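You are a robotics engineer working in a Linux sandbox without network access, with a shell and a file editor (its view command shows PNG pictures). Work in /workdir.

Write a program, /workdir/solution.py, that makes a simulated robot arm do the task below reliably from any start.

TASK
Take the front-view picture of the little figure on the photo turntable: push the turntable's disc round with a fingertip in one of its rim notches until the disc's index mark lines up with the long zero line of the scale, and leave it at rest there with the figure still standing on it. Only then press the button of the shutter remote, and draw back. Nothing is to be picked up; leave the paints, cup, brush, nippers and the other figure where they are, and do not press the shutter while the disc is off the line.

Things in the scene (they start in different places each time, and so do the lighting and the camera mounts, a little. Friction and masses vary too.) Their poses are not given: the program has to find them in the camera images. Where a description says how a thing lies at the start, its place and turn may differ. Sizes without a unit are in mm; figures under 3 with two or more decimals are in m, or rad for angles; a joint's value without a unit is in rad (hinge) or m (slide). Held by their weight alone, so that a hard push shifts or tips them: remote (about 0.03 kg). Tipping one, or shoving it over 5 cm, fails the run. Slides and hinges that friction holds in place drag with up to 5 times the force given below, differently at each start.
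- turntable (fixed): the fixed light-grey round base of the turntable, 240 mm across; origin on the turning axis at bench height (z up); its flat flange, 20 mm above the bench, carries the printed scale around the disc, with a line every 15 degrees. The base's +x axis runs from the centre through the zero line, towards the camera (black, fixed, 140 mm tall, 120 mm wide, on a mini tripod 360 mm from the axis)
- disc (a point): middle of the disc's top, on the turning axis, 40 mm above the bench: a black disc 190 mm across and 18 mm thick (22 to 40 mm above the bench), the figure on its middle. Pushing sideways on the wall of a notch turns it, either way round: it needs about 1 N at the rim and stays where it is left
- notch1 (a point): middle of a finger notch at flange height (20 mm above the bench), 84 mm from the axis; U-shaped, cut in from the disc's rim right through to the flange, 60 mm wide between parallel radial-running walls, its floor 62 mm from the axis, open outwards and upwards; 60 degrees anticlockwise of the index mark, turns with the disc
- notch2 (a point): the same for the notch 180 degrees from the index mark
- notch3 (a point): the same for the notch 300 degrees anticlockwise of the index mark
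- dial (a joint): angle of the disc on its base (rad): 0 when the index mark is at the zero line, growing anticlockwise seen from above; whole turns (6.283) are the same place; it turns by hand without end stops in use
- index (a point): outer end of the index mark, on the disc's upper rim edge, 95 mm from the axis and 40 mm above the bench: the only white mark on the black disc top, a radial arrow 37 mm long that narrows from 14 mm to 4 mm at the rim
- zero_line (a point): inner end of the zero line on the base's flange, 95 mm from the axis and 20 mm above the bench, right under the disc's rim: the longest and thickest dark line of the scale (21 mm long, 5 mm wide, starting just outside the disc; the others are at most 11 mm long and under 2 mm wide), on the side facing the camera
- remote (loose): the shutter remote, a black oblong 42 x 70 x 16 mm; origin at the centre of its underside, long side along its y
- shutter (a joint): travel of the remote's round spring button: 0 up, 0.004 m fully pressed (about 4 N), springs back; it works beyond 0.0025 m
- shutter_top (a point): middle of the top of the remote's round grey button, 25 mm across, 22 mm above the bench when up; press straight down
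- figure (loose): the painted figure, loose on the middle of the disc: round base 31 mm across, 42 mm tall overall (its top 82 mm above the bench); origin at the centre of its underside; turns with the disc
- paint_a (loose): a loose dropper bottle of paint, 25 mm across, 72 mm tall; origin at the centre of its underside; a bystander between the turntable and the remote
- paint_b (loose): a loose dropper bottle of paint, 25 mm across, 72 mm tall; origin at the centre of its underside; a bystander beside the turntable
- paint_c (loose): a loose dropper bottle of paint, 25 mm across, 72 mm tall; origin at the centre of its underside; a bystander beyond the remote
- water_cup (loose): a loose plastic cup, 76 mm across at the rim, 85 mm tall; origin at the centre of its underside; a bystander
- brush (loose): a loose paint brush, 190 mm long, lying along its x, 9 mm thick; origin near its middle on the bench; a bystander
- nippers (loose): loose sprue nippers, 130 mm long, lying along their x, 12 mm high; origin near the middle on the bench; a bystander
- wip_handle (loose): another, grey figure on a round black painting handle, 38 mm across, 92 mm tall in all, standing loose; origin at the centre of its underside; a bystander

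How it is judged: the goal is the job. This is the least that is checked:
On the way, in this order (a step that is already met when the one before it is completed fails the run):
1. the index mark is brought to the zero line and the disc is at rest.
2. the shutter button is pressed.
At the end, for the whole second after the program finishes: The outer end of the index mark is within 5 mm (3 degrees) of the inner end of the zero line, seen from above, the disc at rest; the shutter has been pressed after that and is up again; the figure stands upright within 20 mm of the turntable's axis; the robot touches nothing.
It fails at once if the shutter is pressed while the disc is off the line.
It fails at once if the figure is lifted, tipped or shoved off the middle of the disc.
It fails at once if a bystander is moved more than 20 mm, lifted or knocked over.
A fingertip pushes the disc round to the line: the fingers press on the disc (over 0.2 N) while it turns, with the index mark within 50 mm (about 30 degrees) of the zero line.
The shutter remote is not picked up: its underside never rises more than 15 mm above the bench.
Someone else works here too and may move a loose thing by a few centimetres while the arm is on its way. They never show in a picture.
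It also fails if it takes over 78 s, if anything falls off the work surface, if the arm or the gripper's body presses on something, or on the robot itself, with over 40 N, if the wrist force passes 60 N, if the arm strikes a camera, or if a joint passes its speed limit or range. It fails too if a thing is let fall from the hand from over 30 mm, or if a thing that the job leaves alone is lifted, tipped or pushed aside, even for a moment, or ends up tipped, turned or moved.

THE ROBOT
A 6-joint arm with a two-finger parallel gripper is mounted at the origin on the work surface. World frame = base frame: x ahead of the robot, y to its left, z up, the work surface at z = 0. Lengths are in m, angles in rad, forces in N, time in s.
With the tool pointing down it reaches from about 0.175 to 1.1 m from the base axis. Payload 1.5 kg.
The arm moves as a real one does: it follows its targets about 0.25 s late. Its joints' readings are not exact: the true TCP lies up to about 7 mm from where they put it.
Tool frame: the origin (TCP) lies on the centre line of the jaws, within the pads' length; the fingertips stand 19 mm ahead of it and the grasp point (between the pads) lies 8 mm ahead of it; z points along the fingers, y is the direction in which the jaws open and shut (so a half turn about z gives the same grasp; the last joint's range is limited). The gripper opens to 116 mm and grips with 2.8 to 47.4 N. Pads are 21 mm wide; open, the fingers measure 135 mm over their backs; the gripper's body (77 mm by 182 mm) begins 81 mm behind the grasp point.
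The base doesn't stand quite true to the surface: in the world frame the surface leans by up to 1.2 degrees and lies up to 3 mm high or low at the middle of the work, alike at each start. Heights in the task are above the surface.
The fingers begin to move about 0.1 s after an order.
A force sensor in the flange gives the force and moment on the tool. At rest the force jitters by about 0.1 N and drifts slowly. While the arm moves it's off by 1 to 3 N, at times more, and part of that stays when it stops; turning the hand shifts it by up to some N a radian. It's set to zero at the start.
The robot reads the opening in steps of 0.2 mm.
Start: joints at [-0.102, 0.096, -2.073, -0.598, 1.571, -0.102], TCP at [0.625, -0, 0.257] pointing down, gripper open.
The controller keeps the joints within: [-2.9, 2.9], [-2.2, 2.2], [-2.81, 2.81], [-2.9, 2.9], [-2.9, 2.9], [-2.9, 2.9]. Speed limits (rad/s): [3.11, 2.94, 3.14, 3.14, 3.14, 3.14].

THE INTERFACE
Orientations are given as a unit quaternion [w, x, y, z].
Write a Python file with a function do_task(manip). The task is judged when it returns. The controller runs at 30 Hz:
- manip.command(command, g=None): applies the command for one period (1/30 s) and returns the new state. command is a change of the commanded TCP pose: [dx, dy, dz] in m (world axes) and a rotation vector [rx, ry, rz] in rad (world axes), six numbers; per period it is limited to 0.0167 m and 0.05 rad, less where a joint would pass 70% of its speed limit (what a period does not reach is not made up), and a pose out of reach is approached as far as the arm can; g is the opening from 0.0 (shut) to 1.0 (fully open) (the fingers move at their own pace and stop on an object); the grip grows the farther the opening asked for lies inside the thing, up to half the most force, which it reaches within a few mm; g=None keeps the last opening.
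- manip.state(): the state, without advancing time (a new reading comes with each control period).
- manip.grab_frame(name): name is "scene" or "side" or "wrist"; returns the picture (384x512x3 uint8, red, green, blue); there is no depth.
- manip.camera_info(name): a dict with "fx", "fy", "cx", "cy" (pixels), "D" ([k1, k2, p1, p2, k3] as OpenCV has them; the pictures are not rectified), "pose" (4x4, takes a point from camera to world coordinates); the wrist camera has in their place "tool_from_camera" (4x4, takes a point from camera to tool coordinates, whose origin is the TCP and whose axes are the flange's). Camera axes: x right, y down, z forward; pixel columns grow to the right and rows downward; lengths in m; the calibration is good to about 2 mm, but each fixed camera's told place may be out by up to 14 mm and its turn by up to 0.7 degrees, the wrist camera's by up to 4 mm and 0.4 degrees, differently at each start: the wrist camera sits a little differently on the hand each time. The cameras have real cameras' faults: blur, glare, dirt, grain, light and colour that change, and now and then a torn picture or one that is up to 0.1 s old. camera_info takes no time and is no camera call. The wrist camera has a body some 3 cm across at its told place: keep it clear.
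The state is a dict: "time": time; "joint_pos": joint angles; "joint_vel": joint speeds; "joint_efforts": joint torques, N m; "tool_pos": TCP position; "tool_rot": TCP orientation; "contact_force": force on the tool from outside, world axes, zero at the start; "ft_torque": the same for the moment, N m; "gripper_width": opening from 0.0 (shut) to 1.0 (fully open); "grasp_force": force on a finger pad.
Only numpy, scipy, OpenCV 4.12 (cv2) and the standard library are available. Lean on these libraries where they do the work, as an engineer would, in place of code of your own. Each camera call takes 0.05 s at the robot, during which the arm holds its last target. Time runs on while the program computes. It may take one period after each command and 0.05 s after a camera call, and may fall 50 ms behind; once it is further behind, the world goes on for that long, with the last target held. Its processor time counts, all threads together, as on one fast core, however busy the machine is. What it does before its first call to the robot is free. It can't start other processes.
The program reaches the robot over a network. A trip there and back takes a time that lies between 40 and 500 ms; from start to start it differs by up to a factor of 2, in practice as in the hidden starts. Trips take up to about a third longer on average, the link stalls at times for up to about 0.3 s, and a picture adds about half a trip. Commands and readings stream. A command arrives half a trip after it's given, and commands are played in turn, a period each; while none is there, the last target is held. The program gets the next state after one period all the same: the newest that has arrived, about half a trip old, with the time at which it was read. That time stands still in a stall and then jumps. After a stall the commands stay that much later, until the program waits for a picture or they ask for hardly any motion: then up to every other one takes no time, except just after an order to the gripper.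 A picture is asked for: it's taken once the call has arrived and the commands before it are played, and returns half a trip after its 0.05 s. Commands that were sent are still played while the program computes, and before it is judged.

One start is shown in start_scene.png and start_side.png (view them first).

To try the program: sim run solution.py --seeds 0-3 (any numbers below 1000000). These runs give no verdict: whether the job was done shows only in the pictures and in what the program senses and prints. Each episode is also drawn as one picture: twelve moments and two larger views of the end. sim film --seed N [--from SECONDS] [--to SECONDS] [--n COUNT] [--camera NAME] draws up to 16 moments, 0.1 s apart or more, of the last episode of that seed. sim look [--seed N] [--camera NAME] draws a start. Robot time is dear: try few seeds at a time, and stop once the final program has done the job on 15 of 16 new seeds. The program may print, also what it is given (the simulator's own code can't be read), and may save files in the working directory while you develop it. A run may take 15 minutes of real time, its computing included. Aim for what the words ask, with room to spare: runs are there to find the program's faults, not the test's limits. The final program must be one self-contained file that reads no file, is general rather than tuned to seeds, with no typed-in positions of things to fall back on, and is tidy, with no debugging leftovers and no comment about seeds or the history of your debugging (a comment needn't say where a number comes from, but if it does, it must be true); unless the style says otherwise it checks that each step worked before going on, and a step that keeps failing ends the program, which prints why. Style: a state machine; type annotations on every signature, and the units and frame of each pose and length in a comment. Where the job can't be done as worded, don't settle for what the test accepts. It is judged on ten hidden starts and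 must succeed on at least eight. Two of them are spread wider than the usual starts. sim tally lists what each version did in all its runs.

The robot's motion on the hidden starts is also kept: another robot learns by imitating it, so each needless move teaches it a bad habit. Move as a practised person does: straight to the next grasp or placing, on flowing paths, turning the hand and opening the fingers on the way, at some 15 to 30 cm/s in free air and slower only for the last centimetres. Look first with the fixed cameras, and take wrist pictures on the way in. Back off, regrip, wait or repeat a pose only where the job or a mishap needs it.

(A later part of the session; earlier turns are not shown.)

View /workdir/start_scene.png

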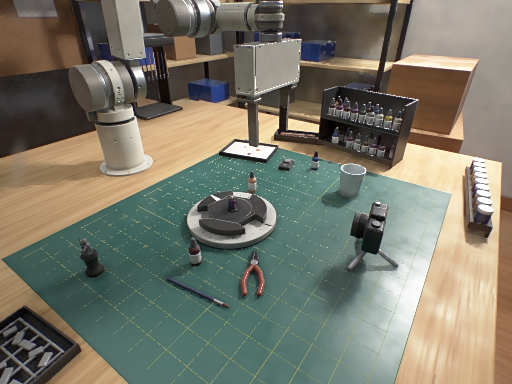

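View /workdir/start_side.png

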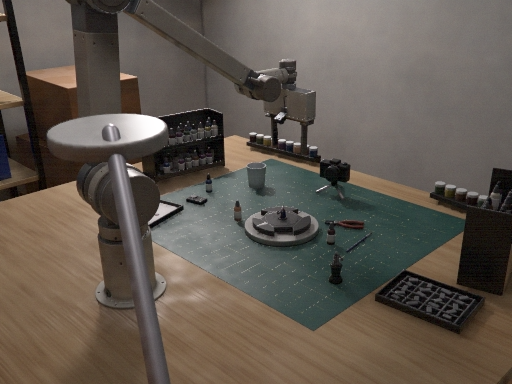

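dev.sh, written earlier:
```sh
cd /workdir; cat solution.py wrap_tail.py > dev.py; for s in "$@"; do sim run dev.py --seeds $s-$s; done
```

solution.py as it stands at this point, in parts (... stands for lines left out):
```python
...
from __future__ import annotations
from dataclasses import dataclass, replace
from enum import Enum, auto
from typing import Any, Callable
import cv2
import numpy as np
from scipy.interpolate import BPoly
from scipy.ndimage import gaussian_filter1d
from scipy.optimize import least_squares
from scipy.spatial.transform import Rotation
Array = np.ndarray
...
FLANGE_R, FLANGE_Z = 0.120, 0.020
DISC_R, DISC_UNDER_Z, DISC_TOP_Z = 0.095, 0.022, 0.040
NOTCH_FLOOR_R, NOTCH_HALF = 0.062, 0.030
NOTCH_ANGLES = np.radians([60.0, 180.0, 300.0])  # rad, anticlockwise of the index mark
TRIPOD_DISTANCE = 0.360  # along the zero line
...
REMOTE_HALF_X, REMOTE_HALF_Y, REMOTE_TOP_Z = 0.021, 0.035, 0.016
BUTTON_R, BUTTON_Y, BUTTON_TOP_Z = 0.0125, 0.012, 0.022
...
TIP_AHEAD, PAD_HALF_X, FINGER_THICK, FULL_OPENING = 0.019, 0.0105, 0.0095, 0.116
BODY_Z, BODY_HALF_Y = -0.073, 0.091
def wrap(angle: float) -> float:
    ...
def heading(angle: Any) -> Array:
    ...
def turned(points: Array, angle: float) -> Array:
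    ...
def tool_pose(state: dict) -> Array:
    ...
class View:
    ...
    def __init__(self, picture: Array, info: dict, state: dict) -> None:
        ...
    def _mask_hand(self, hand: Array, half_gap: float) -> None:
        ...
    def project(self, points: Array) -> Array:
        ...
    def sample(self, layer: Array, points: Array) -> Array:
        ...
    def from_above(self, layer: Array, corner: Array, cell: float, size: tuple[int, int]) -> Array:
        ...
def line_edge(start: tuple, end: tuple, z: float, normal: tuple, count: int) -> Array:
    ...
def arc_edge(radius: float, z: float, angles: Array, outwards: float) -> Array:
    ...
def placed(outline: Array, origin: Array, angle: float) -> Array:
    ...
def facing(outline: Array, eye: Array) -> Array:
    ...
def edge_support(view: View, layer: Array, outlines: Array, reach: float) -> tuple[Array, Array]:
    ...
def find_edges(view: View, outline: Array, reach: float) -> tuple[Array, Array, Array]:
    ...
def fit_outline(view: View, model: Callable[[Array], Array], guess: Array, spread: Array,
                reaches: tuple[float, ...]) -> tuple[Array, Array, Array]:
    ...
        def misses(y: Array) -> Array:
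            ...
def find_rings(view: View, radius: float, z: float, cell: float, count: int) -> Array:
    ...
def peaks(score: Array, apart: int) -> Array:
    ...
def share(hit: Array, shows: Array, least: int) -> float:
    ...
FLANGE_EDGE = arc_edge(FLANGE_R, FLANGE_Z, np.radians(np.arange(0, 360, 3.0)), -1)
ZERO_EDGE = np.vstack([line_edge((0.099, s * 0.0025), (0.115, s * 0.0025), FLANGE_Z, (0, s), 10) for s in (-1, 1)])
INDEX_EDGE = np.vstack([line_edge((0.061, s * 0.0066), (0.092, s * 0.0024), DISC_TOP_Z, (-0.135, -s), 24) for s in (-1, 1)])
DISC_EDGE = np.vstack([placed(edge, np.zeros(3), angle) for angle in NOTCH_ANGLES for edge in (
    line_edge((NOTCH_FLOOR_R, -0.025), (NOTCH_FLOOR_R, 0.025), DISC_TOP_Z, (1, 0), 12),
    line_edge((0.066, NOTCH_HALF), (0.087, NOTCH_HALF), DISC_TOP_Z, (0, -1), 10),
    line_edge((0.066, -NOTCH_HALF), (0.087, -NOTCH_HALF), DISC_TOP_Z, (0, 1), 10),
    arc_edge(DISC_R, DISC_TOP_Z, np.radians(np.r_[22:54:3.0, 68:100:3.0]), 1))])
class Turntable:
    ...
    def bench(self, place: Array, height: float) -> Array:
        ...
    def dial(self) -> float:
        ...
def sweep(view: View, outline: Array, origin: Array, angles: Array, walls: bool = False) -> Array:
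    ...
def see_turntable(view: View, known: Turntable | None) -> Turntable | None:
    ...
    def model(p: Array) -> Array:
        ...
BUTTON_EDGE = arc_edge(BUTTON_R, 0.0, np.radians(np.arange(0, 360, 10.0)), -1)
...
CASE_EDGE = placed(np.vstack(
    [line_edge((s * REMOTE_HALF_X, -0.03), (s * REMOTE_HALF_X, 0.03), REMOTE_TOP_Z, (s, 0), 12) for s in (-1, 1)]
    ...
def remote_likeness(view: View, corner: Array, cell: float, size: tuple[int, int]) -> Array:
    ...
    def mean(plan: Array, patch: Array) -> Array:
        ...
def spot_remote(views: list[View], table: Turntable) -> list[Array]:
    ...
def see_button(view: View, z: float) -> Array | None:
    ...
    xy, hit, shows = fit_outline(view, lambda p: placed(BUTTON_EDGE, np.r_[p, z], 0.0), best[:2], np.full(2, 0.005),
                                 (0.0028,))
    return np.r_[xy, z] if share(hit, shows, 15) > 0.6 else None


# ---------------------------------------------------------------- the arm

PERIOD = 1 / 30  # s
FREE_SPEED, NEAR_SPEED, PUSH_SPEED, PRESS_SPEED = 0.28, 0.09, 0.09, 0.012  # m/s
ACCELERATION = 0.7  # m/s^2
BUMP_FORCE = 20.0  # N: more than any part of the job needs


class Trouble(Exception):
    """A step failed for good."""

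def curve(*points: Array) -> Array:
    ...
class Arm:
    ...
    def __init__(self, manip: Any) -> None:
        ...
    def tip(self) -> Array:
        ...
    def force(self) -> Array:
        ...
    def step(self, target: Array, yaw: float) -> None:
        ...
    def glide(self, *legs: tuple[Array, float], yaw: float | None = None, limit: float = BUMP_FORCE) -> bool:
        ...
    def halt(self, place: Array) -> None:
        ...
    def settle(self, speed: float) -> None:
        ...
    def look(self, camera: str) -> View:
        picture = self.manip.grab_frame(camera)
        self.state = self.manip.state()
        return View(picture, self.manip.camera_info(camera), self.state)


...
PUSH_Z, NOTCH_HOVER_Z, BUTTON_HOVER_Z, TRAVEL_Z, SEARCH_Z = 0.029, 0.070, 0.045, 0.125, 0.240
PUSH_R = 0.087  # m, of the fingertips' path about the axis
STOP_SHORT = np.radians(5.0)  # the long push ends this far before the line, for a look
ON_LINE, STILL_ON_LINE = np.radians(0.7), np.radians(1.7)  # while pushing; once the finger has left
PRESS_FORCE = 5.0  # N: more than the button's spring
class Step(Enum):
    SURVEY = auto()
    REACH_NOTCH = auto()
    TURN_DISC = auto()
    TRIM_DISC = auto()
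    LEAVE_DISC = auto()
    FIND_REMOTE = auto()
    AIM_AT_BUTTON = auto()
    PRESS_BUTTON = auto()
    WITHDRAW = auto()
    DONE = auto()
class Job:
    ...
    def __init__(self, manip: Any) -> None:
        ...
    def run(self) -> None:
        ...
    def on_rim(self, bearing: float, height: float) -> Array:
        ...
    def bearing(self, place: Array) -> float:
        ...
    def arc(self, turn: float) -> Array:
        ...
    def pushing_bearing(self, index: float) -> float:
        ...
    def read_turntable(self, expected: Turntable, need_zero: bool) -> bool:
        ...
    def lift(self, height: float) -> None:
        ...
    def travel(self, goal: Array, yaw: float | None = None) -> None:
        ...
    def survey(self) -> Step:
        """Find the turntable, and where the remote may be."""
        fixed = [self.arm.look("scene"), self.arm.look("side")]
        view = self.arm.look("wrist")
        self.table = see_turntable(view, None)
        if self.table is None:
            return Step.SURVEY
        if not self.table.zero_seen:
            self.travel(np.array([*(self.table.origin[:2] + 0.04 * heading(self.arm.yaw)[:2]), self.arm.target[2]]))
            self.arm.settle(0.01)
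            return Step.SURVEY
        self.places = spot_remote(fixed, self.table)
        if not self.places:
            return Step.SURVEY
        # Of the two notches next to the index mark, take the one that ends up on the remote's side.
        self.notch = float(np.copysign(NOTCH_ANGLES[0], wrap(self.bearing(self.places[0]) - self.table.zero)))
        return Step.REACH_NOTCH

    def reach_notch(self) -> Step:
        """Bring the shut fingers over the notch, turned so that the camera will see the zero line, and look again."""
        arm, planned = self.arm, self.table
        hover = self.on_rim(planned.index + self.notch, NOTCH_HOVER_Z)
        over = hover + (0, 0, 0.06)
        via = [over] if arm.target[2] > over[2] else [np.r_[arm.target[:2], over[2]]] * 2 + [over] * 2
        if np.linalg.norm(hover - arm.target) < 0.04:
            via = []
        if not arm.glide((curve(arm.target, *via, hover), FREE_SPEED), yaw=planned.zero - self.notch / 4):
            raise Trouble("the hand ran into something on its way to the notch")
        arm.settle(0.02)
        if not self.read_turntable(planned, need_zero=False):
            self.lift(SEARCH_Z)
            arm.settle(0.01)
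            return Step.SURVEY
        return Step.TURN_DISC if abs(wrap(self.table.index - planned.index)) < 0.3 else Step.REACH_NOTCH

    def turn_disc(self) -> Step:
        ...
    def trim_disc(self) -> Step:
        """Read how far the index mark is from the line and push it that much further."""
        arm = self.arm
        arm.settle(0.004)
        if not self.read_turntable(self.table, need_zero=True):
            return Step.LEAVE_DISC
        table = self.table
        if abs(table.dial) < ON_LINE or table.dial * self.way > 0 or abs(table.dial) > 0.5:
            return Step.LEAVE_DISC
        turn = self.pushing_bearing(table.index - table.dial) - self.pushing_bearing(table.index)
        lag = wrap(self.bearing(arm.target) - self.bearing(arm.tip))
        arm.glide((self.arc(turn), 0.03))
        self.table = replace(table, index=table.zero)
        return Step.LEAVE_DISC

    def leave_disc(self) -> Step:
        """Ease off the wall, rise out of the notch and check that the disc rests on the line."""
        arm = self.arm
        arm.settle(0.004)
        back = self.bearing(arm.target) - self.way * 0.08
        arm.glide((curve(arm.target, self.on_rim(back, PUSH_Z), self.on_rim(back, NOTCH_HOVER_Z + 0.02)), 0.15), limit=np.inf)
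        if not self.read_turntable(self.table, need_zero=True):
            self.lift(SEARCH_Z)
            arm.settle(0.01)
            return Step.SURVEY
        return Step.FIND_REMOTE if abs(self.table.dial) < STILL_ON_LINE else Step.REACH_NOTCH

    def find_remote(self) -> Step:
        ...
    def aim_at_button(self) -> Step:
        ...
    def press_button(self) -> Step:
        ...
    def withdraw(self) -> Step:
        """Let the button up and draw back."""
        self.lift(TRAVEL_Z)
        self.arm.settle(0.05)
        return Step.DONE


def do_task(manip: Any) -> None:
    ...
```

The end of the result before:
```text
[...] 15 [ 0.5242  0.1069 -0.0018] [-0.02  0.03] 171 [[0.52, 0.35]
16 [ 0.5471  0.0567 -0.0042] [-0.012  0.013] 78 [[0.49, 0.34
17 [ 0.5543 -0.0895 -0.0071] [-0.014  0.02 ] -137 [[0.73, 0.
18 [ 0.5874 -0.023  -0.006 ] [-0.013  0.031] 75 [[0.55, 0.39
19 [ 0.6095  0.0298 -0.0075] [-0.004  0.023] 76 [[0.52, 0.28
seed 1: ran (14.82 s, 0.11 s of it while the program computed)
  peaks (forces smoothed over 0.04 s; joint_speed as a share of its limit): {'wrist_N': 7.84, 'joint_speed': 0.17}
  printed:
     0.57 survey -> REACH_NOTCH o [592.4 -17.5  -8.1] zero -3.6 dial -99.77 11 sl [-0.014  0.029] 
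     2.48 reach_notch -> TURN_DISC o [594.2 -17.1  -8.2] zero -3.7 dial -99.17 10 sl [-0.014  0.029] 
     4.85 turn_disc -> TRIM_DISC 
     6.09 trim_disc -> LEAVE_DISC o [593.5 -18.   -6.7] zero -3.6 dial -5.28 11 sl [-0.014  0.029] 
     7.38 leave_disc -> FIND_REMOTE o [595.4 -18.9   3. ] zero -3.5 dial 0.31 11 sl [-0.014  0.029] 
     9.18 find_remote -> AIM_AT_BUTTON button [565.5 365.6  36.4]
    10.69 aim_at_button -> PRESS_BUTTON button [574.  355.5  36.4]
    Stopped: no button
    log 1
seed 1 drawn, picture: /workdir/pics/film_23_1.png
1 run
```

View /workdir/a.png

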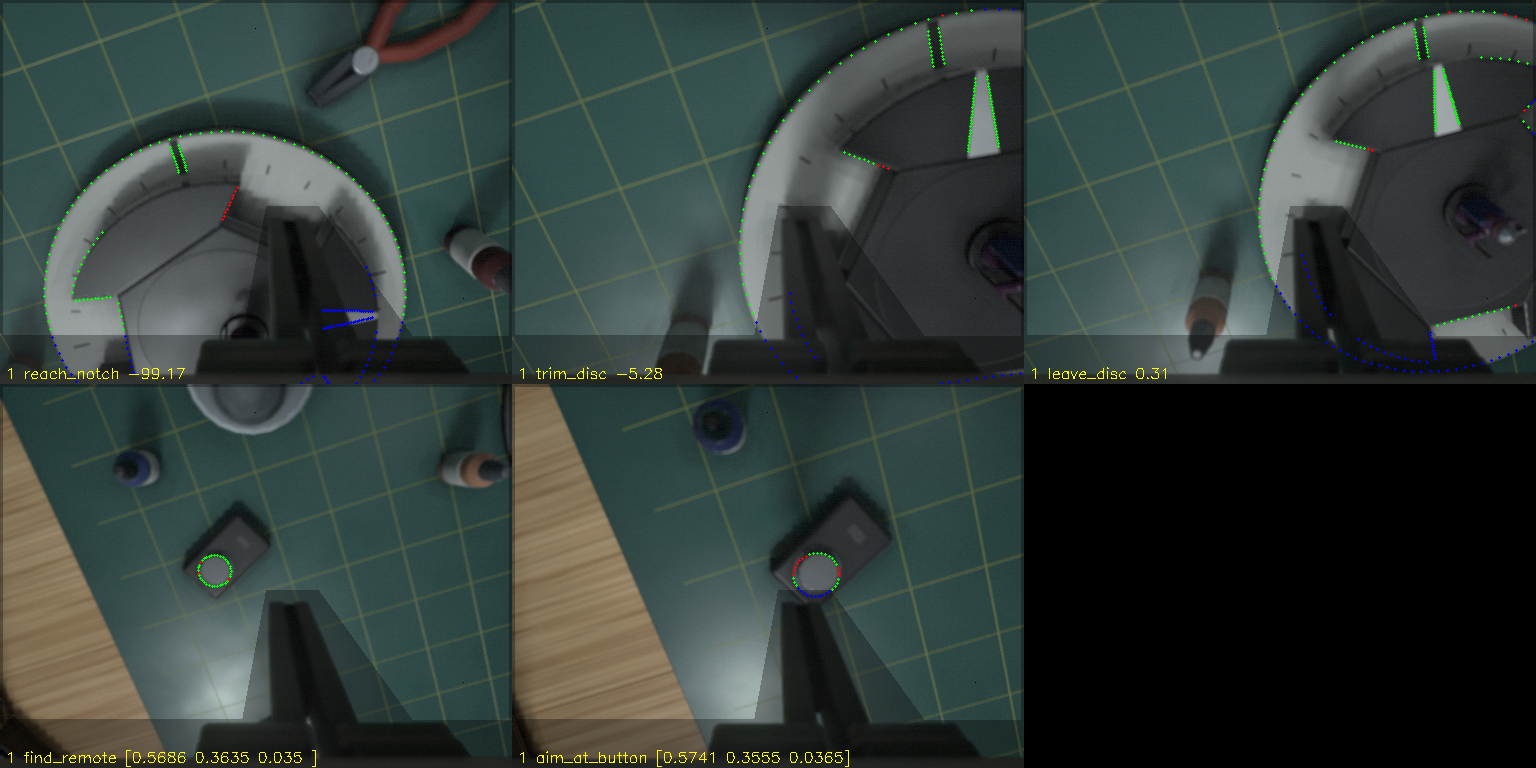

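```bash
cd /workdir; cat > trace.py <<'E'
import pickle,sys,numpy as np
np.set_printoptions(precision=1,suppress=True,linewidth=200)
L=pickle.load(open(f'data/run{sys.argv[1]}.pkl','rb'))
p0=L['pics'][0][3]['tool_pos']; a,b,n=float(sys.argv[2]),float(sys.argv[3]),int(sys.argv[4])
R=[(s['time'],f"{s['time']:.3f} {st[:6]} cmd {(p0+c[:3]-[0,0,.019])*1000} tip {(s['tool_pos']-[0,0,.019])*1000} F {s['contact_force']} g {s['gripper_width']:.2f}") for c,s,st in L['st'][::n]]
R+=[(p[3]['time']+1e-6,f"{p[3]['time']:.3f} PIC tip {(p[3]['tool_pos']-[0,0,.019])*1000}") for p in L['pics']]
for t,r in sorted(R,key=lambda x:x[0]):
    if a<t<b: print(r)
E
python3 trace.py 1 0 15 3; python3 -c "import matplotlib"
```

```text
0.150 PIC tip [624.5   0.  237.7]
0.367 PIC tip [624.6   0.  237.7]
0.567 PIC tip [624.5   0.  237.7]
0.725 reach_ cmd [624.7  -0.2 237.3] tip [624.6   0.  237.7] F [ 0.  -0.1 -0.3] g 1.00
0.825 reach_ cmd [625.8  -3.2 232.8] tip [624.6   0.  237.7] F [-0.  -0.1  0. ] g 1.00
0.925 reach_ cmd [628.5  -9.7 222.6] tip [624.6   0.  237.7] F [-0.1  0.1  0.1] g 1.00
1.017 reach_ cmd [632.4 -19.5 206.7] tip [624.5   0.  237.7] F [ 0.1 -0.   0.2] g 0.92
1.125 reach_ cmd [637.5 -32.1 185.1] tip [626.7  -1.4 237.2] F [-0.2  0.6  0.6] g 0.80
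1.217 reach_ cmd [642.7 -44.9 161.3] tip [630.1  -6.3 231.2] F [-0.5  0.6  0.9] g 0.70
1.325 reach_ cmd [647.4 -56.6 136.9] tip [634.5 -15.8 216.2] F [-0.1  0.6  1.2] g 0.58
1.425 reach_ cmd [651.4 -66.7 111.7] tip [638.3 -26.5 196.8] F [ 1.   0.7 -0.1] g 0.47
1.517 reach_ cmd [654.1 -73.3  89.2] tip [642.5 -37.1 177.3] F [-0.6 -0.7  0.7] g 0.36
1.617 reach_ cmd [655.3 -76.4  72.7] tip [647.1 -48.5 154.5] F [-1.4  1.  -0.6] g 0.25
1.725 reach_ cmd [655.7 -77.2  62.7] tip [650.5 -58.8 130.4] F [-1.7 -0.8  0.1] g 0.13
1.825 reach_ cmd [655.7 -77.2  59.3] tip [652.8 -66.2 109.6] F [-1.  -0.1  1.1] g 0.03
1.925 reach_ cmd [655.7 -77.2  59.3] tip [653.9 -71.3  90.7] F [-0.7 -0.9  0.3] g 0.00
2.025 reach_ cmd [655.7 -77.2  59.3] tip [654.3 -74.2  76.1] F [-1.6 -0.9 -0.6] g 0.00
2.117 reach_ cmd [655.7 -77.2  59.3] tip [654.7 -75.6  68. ] F [-1.8 -0.8 -0.5] g 0.00
2.225 reach_ cmd [655.7 -77.2  59.3] tip [655.2 -76.3  63.7] F [-1.  -0.4  0.1] g 0.00
2.483 PIC tip [655.8 -76.9  61.1]
2.550 turn_d cmd [655.9 -77.2  57.8] tip [655.7 -77.   60.7] F [-2.  -0.5  0.1] g 0.00
2.642 turn_d cmd [656.5 -76.9  50.3] tip [655.7 -77.1  60.3] F [-1.8 -0.4  0.3] g 0.00
2.750 turn_d cmd [657.2 -76.6  41.4] tip [655.7 -77.1  59.8] F [-1.7 -0.7  0.4] g 0.00
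2.850 turn_d cmd [657.6 -76.4  32.5] tip [655.9 -77.1  57.4] F [-1.5 -0.7  0.8] g 0.00
2.942 turn_d cmd [658.1 -76.2  23.6] tip [655.8 -77.1  52.1] F [-2.4 -0.9  0.8] g 0.00
3.042 turn_d cmd [661.4 -72.3  18.3] tip [655.6 -77.1  44.4] F [-1.8 -1.1 -0.1] g 0.00
3.150 turn_d cmd [666.8 -65.2  18.4] tip [656.8 -77.3  36.1] F [-1.5 -0.6  0.6] g 0.00
3.250 turn_d cmd [671.3 -57.5  18.5] tip [657.9 -77.6  28.5] F [-1.3 -0.3 -0.6] g 0.00
3.350 turn_d cmd [675.1 -49.4  18.7] tip [660.1 -75.8  23. ] F [-2.7 -1.9 -0.2] g 0.00
3.450 turn_d cmd [677.9 -40.9  18.9] tip [664.6 -70.1  20.9] F [-2.1 -0.9  0.3] g 0.00
3.550 turn_d cmd [679.9 -32.3  19.1] tip [669.5 -62.6  20.6] F [-6.5 -1.5  1. ] g 0.00
3.650 turn_d cmd [681.  -23.4  19.4] tip [673.3 -54.4  20.4] F [-5.4 -2.9 -0.8] g 0.00
3.750 turn_d cmd [681.2 -14.5  19.6] tip [676.8 -46.1  20.6] F [-4.9 -3.1  0.6] g 0.00
3.850 turn_d cmd [680.5  -5.6  19.9] tip [679.1 -37.5  20.5] F [-5.9 -3.3  0.8] g 0.00
3.950 turn_d cmd [678.9   3.1  20.2] tip [680.5 -28.8  20.5] F [-8.  -4.5  0.7] g 0.00
4.042 turn_d cmd [676.4  11.7  20.4] tip [680.8 -20.8  20.4] F [-8.2 -4.9  1.7] g 0.00
4.150 turn_d cmd [673.   19.9  20.7] tip [681.  -11.4  20.4] F [-7.1 -6.3  0.4] g 0.00
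4.250 turn_d cmd [668.8  27.8  21. ] tip [681.1  -2.9  20.4] F [-6.5 -6.9 -0.3] g 0.00
4.342 turn_d cmd [663.8  35.2  21.3] tip [681.    4.9  20.4] F [-5.5 -6.6  0.7] g 0.00
4.442 turn_d cmd [658.1  42.   21.6] tip [679.   13.2  20. ] F [-4.6 -6.9  2.1] g 0.00
4.550 turn_d cmd [651.7  48.2  21.8] tip [674.7  22.   19.9] F [-3.6 -6.7  0.9] g 0.00
4.642 turn_d cmd [644.7  53.8  22.1] tip [670.4  28.9  20. ] F [-3.2 -7.3  0.2] g 0.00
4.750 turn_d cmd [637.5  58.4  22.3] tip [664.9  36.7  20.3] F [-2.5 -6.7 -0.3] g 0.00
4.850 turn_d cmd [634.4  60.1  22.4] tip [659.6  43.5  21.1] F [ 1.1 -3.5 -1.2] g 0.00
4.950 trim_d cmd [634.4  60.1  22.4] tip [652.5  49.8  22.1] F [ 0.3 -3.8 -2. ] g 0.00
5.050 trim_d cmd [634.4  60.1  22.4] tip [644.4  54.6  22.4] F [-0.4 -3.1 -1.9] g 0.00
5.142 trim_d cmd [634.4  60.1  22.4] tip [639.5  57.3  22.7] F [ 0.5 -3.3 -1.5] g 0.00
5.242 trim_d cmd [634.4  60.1  22.4] tip [637.3  58.7  23.1] F [ 0.2 -2.5 -2.1] g 0.00
5.350 trim_d cmd [634.4  60.1  22.4] tip [636.3  59.3  23.3] F [ 0.4 -3.1 -2.1] g 0.00
5.450 trim_d cmd [634.4  60.1  22.4] tip [635.8  59.5  23.3] F [ 0.4 -3.2 -1.9] g 0.00
5.725 PIC tip [635.1  59.8  23.2]
5.767 trim_d cmd [634.1  60.2  22.5] tip [635.1  59.8  23.3] F [-0.  -3.4 -1.5] g 0.00
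5.867 trim_d cmd [631.6  61.   23. ] tip [635.   59.9  23.2] F [ 0.5 -3.5 -1.3] g 0.00
5.967 trim_d cmd [629.   61.8  23.5] tip [634.9  59.9  23.2] F [-0.1 -3.6 -1.4] g 0.00
6.067 trim_d cmd [626.5  62.6  24.1] tip [634.   60.2  23.3] F [ 0.5 -3.4 -1.7] g 0.00
6.158 leave_ cmd [626.1  62.6  24.1] tip [632.7  60.9  23.7] F [ 1.  -2.7 -2.7] g 0.00
6.267 leave_ cmd [626.1  62.6  24.1] tip [630.4  61.7  24.1] F [ 0.5 -2.  -2.5] g 0.00
6.358 leave_ cmd [626.1  62.6  24.1] tip [628.6  62.3  24.5] F [ 0.7 -1.7 -2.8] g 0.00
6.467 leave_ cmd [626.1  62.6  24.1] tip [627.5  62.6  24.8] F [ 0.8 -1.6 -2.8] g 0.00
6.567 leave_ cmd [626.5  62.5  24.2] tip [627.1  62.7  24.9] F [ 1.1 -1.5 -2.8] g 0.00
6.667 leave_ cmd [629.2  61.3  28.9] tip [626.9  62.7  24.9] F [ 1.  -1.5 -2.4] g 0.00
6.767 leave_ cmd [631.1  60.4  41.3] tip [626.8  62.7  24.9] F [ 1.1 -1.5 -2.5] g 0.00
6.867 leave_ cmd [632.   60.   56.2] tip [627.1  62.8  25.6] F [-0.9 -0.7 -1. ] g 0.00
6.967 leave_ cmd [632.4  59.8  71.1] tip [626.9  62.8  28.9] F [ 0.2 -1.  -2. ] g 0.00
7.067 leave_ cmd [632.5  59.8  81.5] tip [626.1  62.8  36.2] F [-1.6 -1.3 -0.9] g 0.00
7.167 leave_ cmd [632.5  59.8  84.9] tip [628.3  62.8  49.2] F [-2.2 -0.1 -0.9] g 0.00
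7.383 PIC tip [633.3  62.1  76.8]
7.492 find_r cmd [632.5  59.8  88.3] tip [633.3  61.1  82. ] F [-1.8 -0.8  0.1] g 0.00
7.592 find_r cmd [632.5  59.8  98.5] tip [632.8  60.4  83.4] F [-1.9 -0.8 -0.3] g 0.00
7.692 find_r cmd [632.4  60.1 115.4] tip [632.3  60.1  84.5] F [-1.7 -1.  -0.7] g 0.00
7.783 find_r cmd [629.1  71.5 133.8] tip [632.   59.8  87.7] F [-1.8 -1.5 -0.4] g 0.00
7.892 find_r cmd [621.6  97.7 137.2] tip [631.9  59.7  97.1] F [-1.7 -0.8 -1.2] g 0.00
7.992 find_r cmd [614.  124.2 138. ] tip [632.3  60.1 111.6] F [-1.8 -1.5  0.7] g 0.00
8.092 find_r cmd [606.4 150.6 138.3] tip [631.2  69.3 126. ] F [-2.  -1.9  0.3] g 0.00
8.183 find_r cmd [598.8 177.1 138.4] tip [628.3  87.1 134.9] F [-1.6 -1.5 -0.1] g 0.00
8.283 find_r cmd [591.3 203.6 138.4] tip [624.2 110.7 140.8] F [-2.5 -0.7  0.7] g 0.00
8.383 find_r cmd [583.7 230.1 138.4] tip [618.4 135.2 143.6] F [-1.9 -1.2  1.1] g 0.00
8.492 find_r cmd [576.1 256.6 138.4] tip [610.3 162.6 144.3] F [-1.2 -0.9 -0.8] g 0.00
8.583 find_r cmd [568.6 282.6 138.4] tip [603.2 186.4 144.4] F [-1.5 -0.3 -0.5] g 0.00
8.692 find_r cmd [562.7 303.2 138.4] tip [593.3 214.5 144.1] F [-1.8 -1.2 -0.8] g 0.00
8.792 find_r cmd [558.7 317.3 138.4] tip [583.5 240.2 144. ] F [-1.4 -1.2 -0.4] g 0.00
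8.883 find_r cmd [556.5 324.9 138.4] tip [576.3 263.2 144.6] F [-2.  -1.6 -0.3] g 0.00
9.175 PIC tip [561.5 313.3 143.2]
9.200 aim_at cmd [556.1 326.8 138.4] tip [560.7 315.4 142.6] F [-1.4 -0.4  0.5] g 0.00
9.308 aim_at cmd [556.8 332.5 138.4] tip [558.5 321.  140.7] F [-1.7 -0.5 -0.2] g 0.00
9.408 aim_at cmd [558.3 345.1 137.9] tip [557.6 323.4 139.8] F [-1.8 -0.8 -0.1] g 0.00
9.508 aim_at cmd [560.2 361.3 129.8] tip [557.3 325.8 139.4] F [-1.8 -1.5 -0. ] g 0.00
9.608 aim_at cmd [560.7 366.1 110.7] tip [557.7 331.3 139.3] F [-2.2 -1.4  0.3] g 0.00
9.708 aim_at cmd [560.8 367.   90.8] tip [559.  341.4 138. ] F [-1.6 -0.9  1.2] g 0.00
9.808 aim_at cmd [560.8 367.1  73.4] tip [559.7 352.4 130.5] F [-1.3 -1.3  1.6] g 0.00
9.892 aim_at cmd [560.8 367.1  63. ] tip [560.8 359.3 119.6] F [-1.4 -0.9  0.8] g 0.00
10.000 aim_at cmd [560.8 367.1  59.5] tip [560.5 363.6 100.9] F [-1.2 -0.3 -0.1] g 0.00
10.100 aim_at cmd [560.8 367.1  59.5] tip [560.6 365.7  84.8] F [-1.1 -0.7 -0.3] g 0.00
10.208 aim_at cmd [560.8 367.1  59.5] tip [561.4 366.7  72.5] F [-1.5 -1.1  0.3] g 0.00
10.300 aim_at cmd [560.8 367.1  59.5] tip [562.  367.2  67. ] F [-1.2 -1.2 -0.1] g 0.00
10.400 aim_at cmd [560.8 367.1  59.5] tip [562.7 367.6  64.6] F [-1.6 -0.8  0.1] g 0.00
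10.692 PIC tip [563.3 368.   62.8]
10.725 press_ cmd [561.1 366.9  59.5] tip [563.3 368.   62.7] F [-1.7 -1.  -0. ] g 0.00
10.825 press_ cmd [564.9 363.6  59.1] tip [562.7 367.8  61.9] F [-1.8 -0.5  0.3] g 0.00
10.933 press_ cmd [569.1 359.9  57.3] tip [561.8 367.3  61. ] F [-1.6 -0.9  0.2] g 0.00
11.033 press_ cmd [572.4 357.   53.3] tip [561.6 367.2  60.4] F [-1.5 -0.6  0.4] g 0.00
11.125 press_ cmd [573.9 355.6  47.7] tip [561.5 366.5  58.9] F [-1.6 -0.3  0.1] g 0.00
11.225 press_ cmd [574.1 355.5  44.1] tip [563.3 363.2  56.2] F [-2.  -0.5  0.3] g 0.00
11.333 press_ cmd [574.1 355.5  42.9] tip [566.1 358.8  52. ] F [-2.  -0.2  0.2] g 0.00
11.433 press_ cmd [574.1 355.5  41.7] tip [569.8 356.8  48.8] F [-2.2 -1.1 -0.2] g 0.00
11.533 press_ cmd [574.1 355.5  40.5] tip [572.3 355.9  46.3] F [-1.6 -1.3  0.1] g 0.00
11.633 press_ cmd [574.1 355.5  39.3] tip [573.4 355.5  44.6] F [-2.1 -0.8  0.2] g 0.00
11.725 press_ cmd [574.1 355.5  38.1] tip [573.9 355.5  43.4] F [-2.  -1.1  0.2] g 0.00
11.825 press_ cmd [574.1 355.5  37. ] tip [574.2 355.5  42.3] F [-1.9 -1.   0.1] g 0.00
11.933 press_ cmd [574.1 355.5  35.8] tip [574.4 355.5  41. ] F [-1.7 -1.2  0.3] g 0.00
12.033 press_ cmd [574.1 355.5  34.6] tip [574.5 355.5  39.7] F [-1.4 -1.2  0.3] g 0.00
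12.125 press_ cmd [574.1 355.5  33.4] tip [574.5 355.4  38.6] F [-1.4 -1.1  0.1] g 0.00
12.233 press_ cmd [574.1 355.5  32.2] tip [574.5 355.4  37.3] F [-2.  -0.7  0.4] g 0.00
12.325 press_ cmd [574.1 355.5  31. ] tip [574.5 355.4  36.2] F [-1.5 -1.   0.3] g 0.00
12.433 press_ cmd [574.1 355.5  29.8] tip [574.5 355.4  34.9] F [-1.9 -1.3  0.6] g 0.00
12.525 press_ cmd [574.1 355.5  28.6] tip [574.5 355.4  33.8] F [-1.9 -0.9  0.7] g 0.00
12.625 press_ cmd [574.1 355.5  27.4] tip [574.5 355.4  32.6] F [-1.8 -0.6  0.6] g 0.00
12.733 press_ cmd [574.1 355.5  26.2] tip [574.6 355.4  31.3] F [-2.  -0.9  0.9] g 0.00
12.825 press_ cmd [574.1 355.5  25. ] tip [574.6 355.4  30.2] F [-2.  -0.6  0.5] g 0.00
12.933 press_ cmd [574.1 355.5  23.8] tip [574.6 355.4  28.9] F [-1.6 -0.6  0.4] g 0.00
13.033 press_ cmd [574.1 355.5  22.6] tip [574.5 355.4  27.7] F [-1.7 -0.9  0.6] g 0.00
13.125 press_ cmd [574.1 355.5  21.4] tip [574.6 355.4  26.6] F [-1.5 -0.6  0.6] g 0.00
13.233 press_ cmd [574.1 355.5  20.2] tip [574.6 355.4  25.3] F [-1.7 -0.9  0.5] g 0.00
13.325 press_ cmd [574.1 355.5  19. ] tip [574.6 355.4  24.2] F [-1.5 -0.6  0.2] g 0.00
Traceback (most recent call last):
  File "<string>", line 1, in <module>
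    import matplotlib
ModuleNotFoundError: No module named 'matplotlib'
```

```bash
cd /workdir; python3 - <<'E'
s=open('solution.py').read()
s=s.replace('''        picture = self.manip.grab_frame(camera)
        self.state = self.manip.state()
        return View(picture, self.manip.camera_info(camera), self.state)
''','''        """A picture, with the hand where it was at the exposure."""
        before = self.state
        picture = self.manip.grab_frame(camera)
        self.state = self.manip.state()
        back = min(EXPOSURE_AGE / max(self.state["time"] - before["time"], 1e-3), 1.0)
        place = (1 - back) * np.asarray(self.state["tool_pos"]) + back * np.asarray(before["tool_pos"])
        return View(picture, self.manip.camera_info(camera), {**self.state, "tool_pos": place})
''')
s=s.replace("PERIOD = 1 / 30  # s\n","PERIOD = 1 / 30  # s\nEXPOSURE_AGE = 0.05  # s by which a picture is older than the state that comes with it\n")
s=s.replace('''        if not self.read_turntable(self.table, need_zero=True):
            self.lift(SEARCH_Z)
            arm.settle(0.01)
            return Step.SURVEY
        return Step.FIND''','''        origin = self.table.origin
        if not self.read_turntable(self.table, need_zero=True):
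            self.lift(SEARCH_Z)
            arm.settle(0.01)
            return Step.SURVEY
        self.table = replace(self.table, origin=origin)
        return Step.FIND''')
s=s.replace("arm.settle(0.02)","arm.settle(0.05)").replace("""        arm.settle(0.01)
        button =""","""        arm.settle(0.04)
        button =""")
open('solution.py','w').write(s)
E
bash dev.sh 0 4; python3 trace.py 2 10.5 16 2
```

```text
seed 0: ran (16.37 s, 0.12 s of it while the program computed)
  peaks (forces smoothed over 0.04 s; joint_speed as a share of its limit): {'wrist_N': 17.33, 'joint_speed': 0.19}
  printed:
     0.62 survey -> REACH_NOTCH o [525.5 -97.  -10.5] zero 18.9 dial 113.39 11 sl [-0.018  0.022] 
     2.78 reach_notch -> TURN_DISC o [526.2 -99.5  -9.6] zero 18.9 dial 112.29 01 sl [-0.018  0.022] 
     5.35 turn_disc -> TRIM_DISC 
     6.64 trim_disc -> LEAVE_DISC o [526.5 -98.8  -8.8] zero 18.7 dial 7.85 11 sl [-0.018  0.022] 
     8.01 leave_disc -> FIND_REMOTE o [526.2 -98.7  -2.8] zero 19.3 dial 0.89 11 sl [-0.018  0.022] 
    10.09 find_remote -> AIM_AT_BUTTON button [474.3 336.9  23.6]
    11.43 aim_at_button -> PRESS_BUTTON button [476.3 331.4  23.6]
    13.81 press_button -> WITHDRAW tip [480.1 333.1  17.5] F [-3.2 -1.4 12.5]
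    14.93 withdraw -> DONE tip [478.4 331.5 120.7] F [-0.6  0.1 -0.2]
    log 2
seed 0 drawn, picture: /workdir/pics/film_24_0.png
1 run
seed 4: ran (16.86 s, 0.1 s of it while the program computed)
  peaks (forces smoothed over 0.04 s; joint_speed as a share of its limit): {'wrist_N': 23.34, 'joint_speed': 0.19}
  printed:
     0.72 survey -> REACH_NOTCH o [506.7 -37.4 -10.8] zero -19.7 dial -125.88 11 sl [-0.013  0.02 ] 
     2.76 reach_notch -> TURN_DISC o [507.3 -37.6 -11.9] zero -19.7 dial -126.53 10 sl [-0.013  0.02 ] 
     5.59 turn_disc -> TRIM_DISC 
     7.14 trim_disc -> LEAVE_DISC o [506.6 -38.6  -9.3] zero -19.2 dial -5.96 11 sl [-0.013  0.02 ] 
     8.54 leave_disc -> FIND_REMOTE o [507.8 -40.1  -4.9] zero -19.3 dial -0.09 11 sl [-0.013  0.02 ] 
    10.66 find_remote -> AIM_AT_BUTTON button [483.7 374.5  21.3]
    12.11 aim_at_button -> PRESS_BUTTON button [487.3 368.5  21.3]
    14.19 press_button -> WITHDRAW tip [489.2 369.2  17.8] F [-3.6  0.2 23.2]
    15.41 withdraw -> DONE tip [486.9 367.6 119. ] F [-0.7  2.6  0.3]
    log 3
seed 4 drawn, picture: /workdir/pics/film_25_4.png
1 run
10.558 aim_at cmd [469.2 336.6  77.8] tip [456.9 326.9 126.1] F [-0.8  0.   1. ] g 0.00
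10.633 aim_at cmd [469.3 336.6  65.5] tip [461.  329.9 121.4] F [-0.2 -0.8  0.9] g 0.00
10.692 aim_at cmd [469.3 336.6  56.3] tip [464.4 332.3 115.5] F [0.2 0.1 1.7] g 0.00
10.758 aim_at cmd [469.3 336.6  50.1] tip [466.7 334.  105.9] F [-1.3 -0.4  1.4] g 0.00
10.825 aim_at cmd [469.3 336.6  47.1] tip [467.9 334.9  94.6] F [-0.8 -0.8  0.2] g 0.00
10.892 aim_at cmd [469.3 336.6  46.7] tip [468.5 335.3  83. ] F [-0.2 -0.3  0.2] g 0.00
10.958 aim_at cmd [469.3 336.6  46.7] tip [469.  335.7  72.4] F [ 0.1  0.2 -0.6] g 0.00
11.025 aim_at cmd [469.3 336.6  46.7] tip [469.2 335.8  63.5] F [-0.6 -0.3  0. ] g 0.00
11.083 aim_at cmd [469.3 336.6  46.7] tip [469.6 336.1  57.9] F [-0.8 -0.3 -1.1] g 0.00
11.158 aim_at cmd [469.3 336.6  46.7] tip [470.1 336.4  53.5] F [-1.4  0.5 -0.5] g 0.00
11.433 PIC tip [471.5 337.5  50.1]
11.467 press_ cmd [469.6 336.4  46.6] tip [471.6 337.6  50. ] F [-1.2  0.1 -0.2] g 0.00
11.533 press_ cmd [471.9 334.7  46. ] tip [471.6 337.6  49.7] F [-1.2  0.   0.4] g 0.00
11.600 press_ cmd [474.3 332.9  43.4] tip [471.6 337.6  49.4] F [-1.1  0.2  0.1] g 0.00
11.658 press_ cmd [475.6 332.   39.8] tip [471.6 337.6  49.2] F [-0.9  0.1  0.4] g 0.00
11.733 press_ cmd [476.2 331.6  35.9] tip [471.5 337.6  48.9] F [-0.5  0.1  0.2] g 0.00
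11.800 press_ cmd [476.3 331.4  32.4] tip [471.4 337.5  48.1] F [-0.6  0.3  0.5] g 0.00
11.867 press_ cmd [476.3 331.4  31.1] tip [471.4 337.3  46.6] F [-1.4  0.1  0.4] g 0.00
11.933 press_ cmd [476.3 331.4  30.3] tip [471.7 336.3  44. ] F [-0.   0.1  0.5] g 0.00
12.000 press_ cmd [476.3 331.4  29.5] tip [472.4 334.8  40.7] F [-0.6 -0.1 -0.1] g 0.00
12.067 press_ cmd [476.3 331.4  28.8] tip [472.9 333.3  37.2] F [-0.4 -0.  -0.1] g 0.00
12.142 press_ cmd [476.3 331.4  28. ] tip [473.3 332.   34. ] F [-0.5  0.2 -0.2] g 0.00
12.200 press_ cmd [476.3 331.4  27.2] tip [473.6 331.3  32.2] F [-0.6  0.1  0.3] g 0.00
12.275 press_ cmd [476.3 331.4  26.4] tip [474.  330.7  30.7] F [-1.   0.5  0. ] g 0.00
12.333 press_ cmd [476.3 331.4  25.6] tip [474.2 330.5  29.8] F [-0.7  0.7  0.6] g 0.00
12.392 press_ cmd [476.3 331.4  24.8] tip [474.3 330.4  29. ] F [-1.   0.5  0.3] g 0.00
12.475 press_ cmd [476.3 331.4  24. ] tip [474.8 330.5  28.2] F [-1.2  0.5  0.6] g 0.00
12.533 press_ cmd [476.3 331.4  23.2] tip [475.5 330.7  27.9] F [-0.7  0.9  0.4] g 0.00
12.600 press_ cmd [476.3 331.4  22.4] tip [476.1 331.   27.4] F [-0.4  0.5  0.4] g 0.00
12.667 press_ cmd [476.3 331.4  21.6] tip [476.5 331.2  26.8] F [-1.1  0.1  0.1] g 0.00
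12.733 press_ cmd [476.3 331.4  20.8] tip [476.6 331.2  26. ] F [-1.   0.2  0.2] g 0.00
12.800 press_ cmd [476.3 331.4  20.1] tip [476.6 331.2  25.2] F [-0.7  0.6  0.3] g 0.00
12.867 press_ cmd [476.3 331.4  19.3] tip [476.7 331.3  24.4] F [-0.8  0.2  0.3] g 0.00
12.933 press_ cmd [476.3 331.4  18.5] tip [476.7 331.3  23.7] F [-0.8  0.2  0.3] g 0.00
13.000 press_ cmd [476.3 331.4  17.7] tip [476.7 331.3  22.9] F [-0.5 -0.1  0.3] g 0.00
13.058 press_ cmd [476.3 331.4  16.9] tip [476.8 331.3  22.2] F [-0.5  0.1  0.3] g 0.00
13.133 press_ cmd [476.3 331.4  16.1] tip [476.8 331.4  21.4] F [-1.2  0.   2. ] g 0.00
13.200 press_ cmd [476.3 331.4  15.3] tip [477.  331.4  20.7] F [-1.1  0.   2.4] g 0.00
13.267 press_ cmd [476.3 331.4  14.5] tip [477.1 331.5  20. ] F [-1.6 -0.1  2.5] g 0.00
13.333 press_ cmd [476.3 331.4  13.7] tip [477.1 331.5  19.3] F [-1.7 -0.2  3. ] g 0.00
13.400 press_ cmd [476.3 331.4  12.9] tip [477.1 331.5  18.5] F [-1.9 -0.1  3.7] g 0.00
13.467 press_ cmd [476.3 331.4  12.1] tip [477.2 331.5  17.7] F [-2.2  0.2  4.2] g 0.00
13.533 press_ cmd [477.6 331.7  17.5] tip [477.8 331.9  17.6] F [-2.7 -0.5 10.1] g 0.00
13.600 press_ cmd [477.6 331.7  17.5] tip [478.5 332.3  17.5] F [-3.3 -1.5 13.5] g 0.00
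13.667 press_ cmd [477.6 331.7  17.5] tip [479.3 332.7  17.4] F [-3.5 -1.9 16.6] g 0.00
13.733 press_ cmd [477.6 331.7  17.5] tip [479.8 332.9  17.4] F [-3.4 -1.8 16.5] g 0.00
13.808 press_ cmd [477.6 331.7  17.5] tip [480.  333.1  17.5] F [-3.2 -1.4 12.5] g 0.00
13.867 withdr cmd [477.6 331.7  19.1] tip [480.  333.1  17.5] F [-3.  -1.5 12.4] g 0.00
13.925 withdr cmd [477.6 331.7  23.6] tip [480.  333.1  17.5] F [-3.2 -1.8 12.4] g 0.00
14.000 withdr cmd [477.6 331.7  31.2] tip [480.  333.1  17.5] F [-3.  -1.4 13.4] g 0.00
14.067 withdr cmd [477.6 331.7  41.7] tip [480.  333.1  17.5] F [-2.9 -1.3 13.3] g 0.00
14.133 withdr cmd [477.6 331.7  55.3] tip [479.7 332.9  17.8] F [-0.   0.7  3.5] g 0.00
14.200 withdr cmd [477.6 331.7  72. ] tip [479.1 332.5  19.1] F [-0.   0.6  2.3] g 0.00
14.258 withdr cmd [477.6 331.7  88.6] tip [478.6 332.3  22.1] F [-0.6  0.1 -1. ] g 0.00
14.333 withdr cmd [477.6 331.7 102.2] tip [478.5 332.1  29.8] F [-0.8  0.2 -0.8] g 0.00
14.400 withdr cmd [477.6 331.7 112.8] tip [479.2 332.1  40.1] F [-0.1 -0.8 -0.9] g 0.00
14.458 withdr cmd [477.6 331.7 120.4] tip [479.4 332.1  50.7] F [-0.6 -0.  -0.9] g 0.00
14.533 withdr cmd [477.6 331.7 124.9] tip [479.  331.9  65.5] F [-0.2  0.6  0.1] g 0.00
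14.600 withdr cmd [477.6 331.7 126.4] tip [478.3 331.4  78.5] F [-0.8  0.6 -0.2] g 0.00
14.675 withdr cmd [477.6 331.7 126.4] tip [478.  331.3  92.4] F [-0.7  0.3 -0.3] g 0.00
14.733 withdr cmd [477.6 331.7 126.4] tip [478.2 331.4 102. ] F [-0.9 -0.1  0.4] g 0.00
14.808 withdr cmd [477.6 331.7 126.4] tip [478.5 331.6 111.8] F [-0.4  0.7  1. ] g 0.00
14.867 withdr cmd [477.6 331.7 126.4] tip [478.5 331.6 117. ] F [-1.  -0.  -0.4] g 0.00
14.933 withdr cmd [477.6 331.7 126.4] tip [478.4 331.5 120.7] F [-0.6  0.1 -0.2] g 0.00
```

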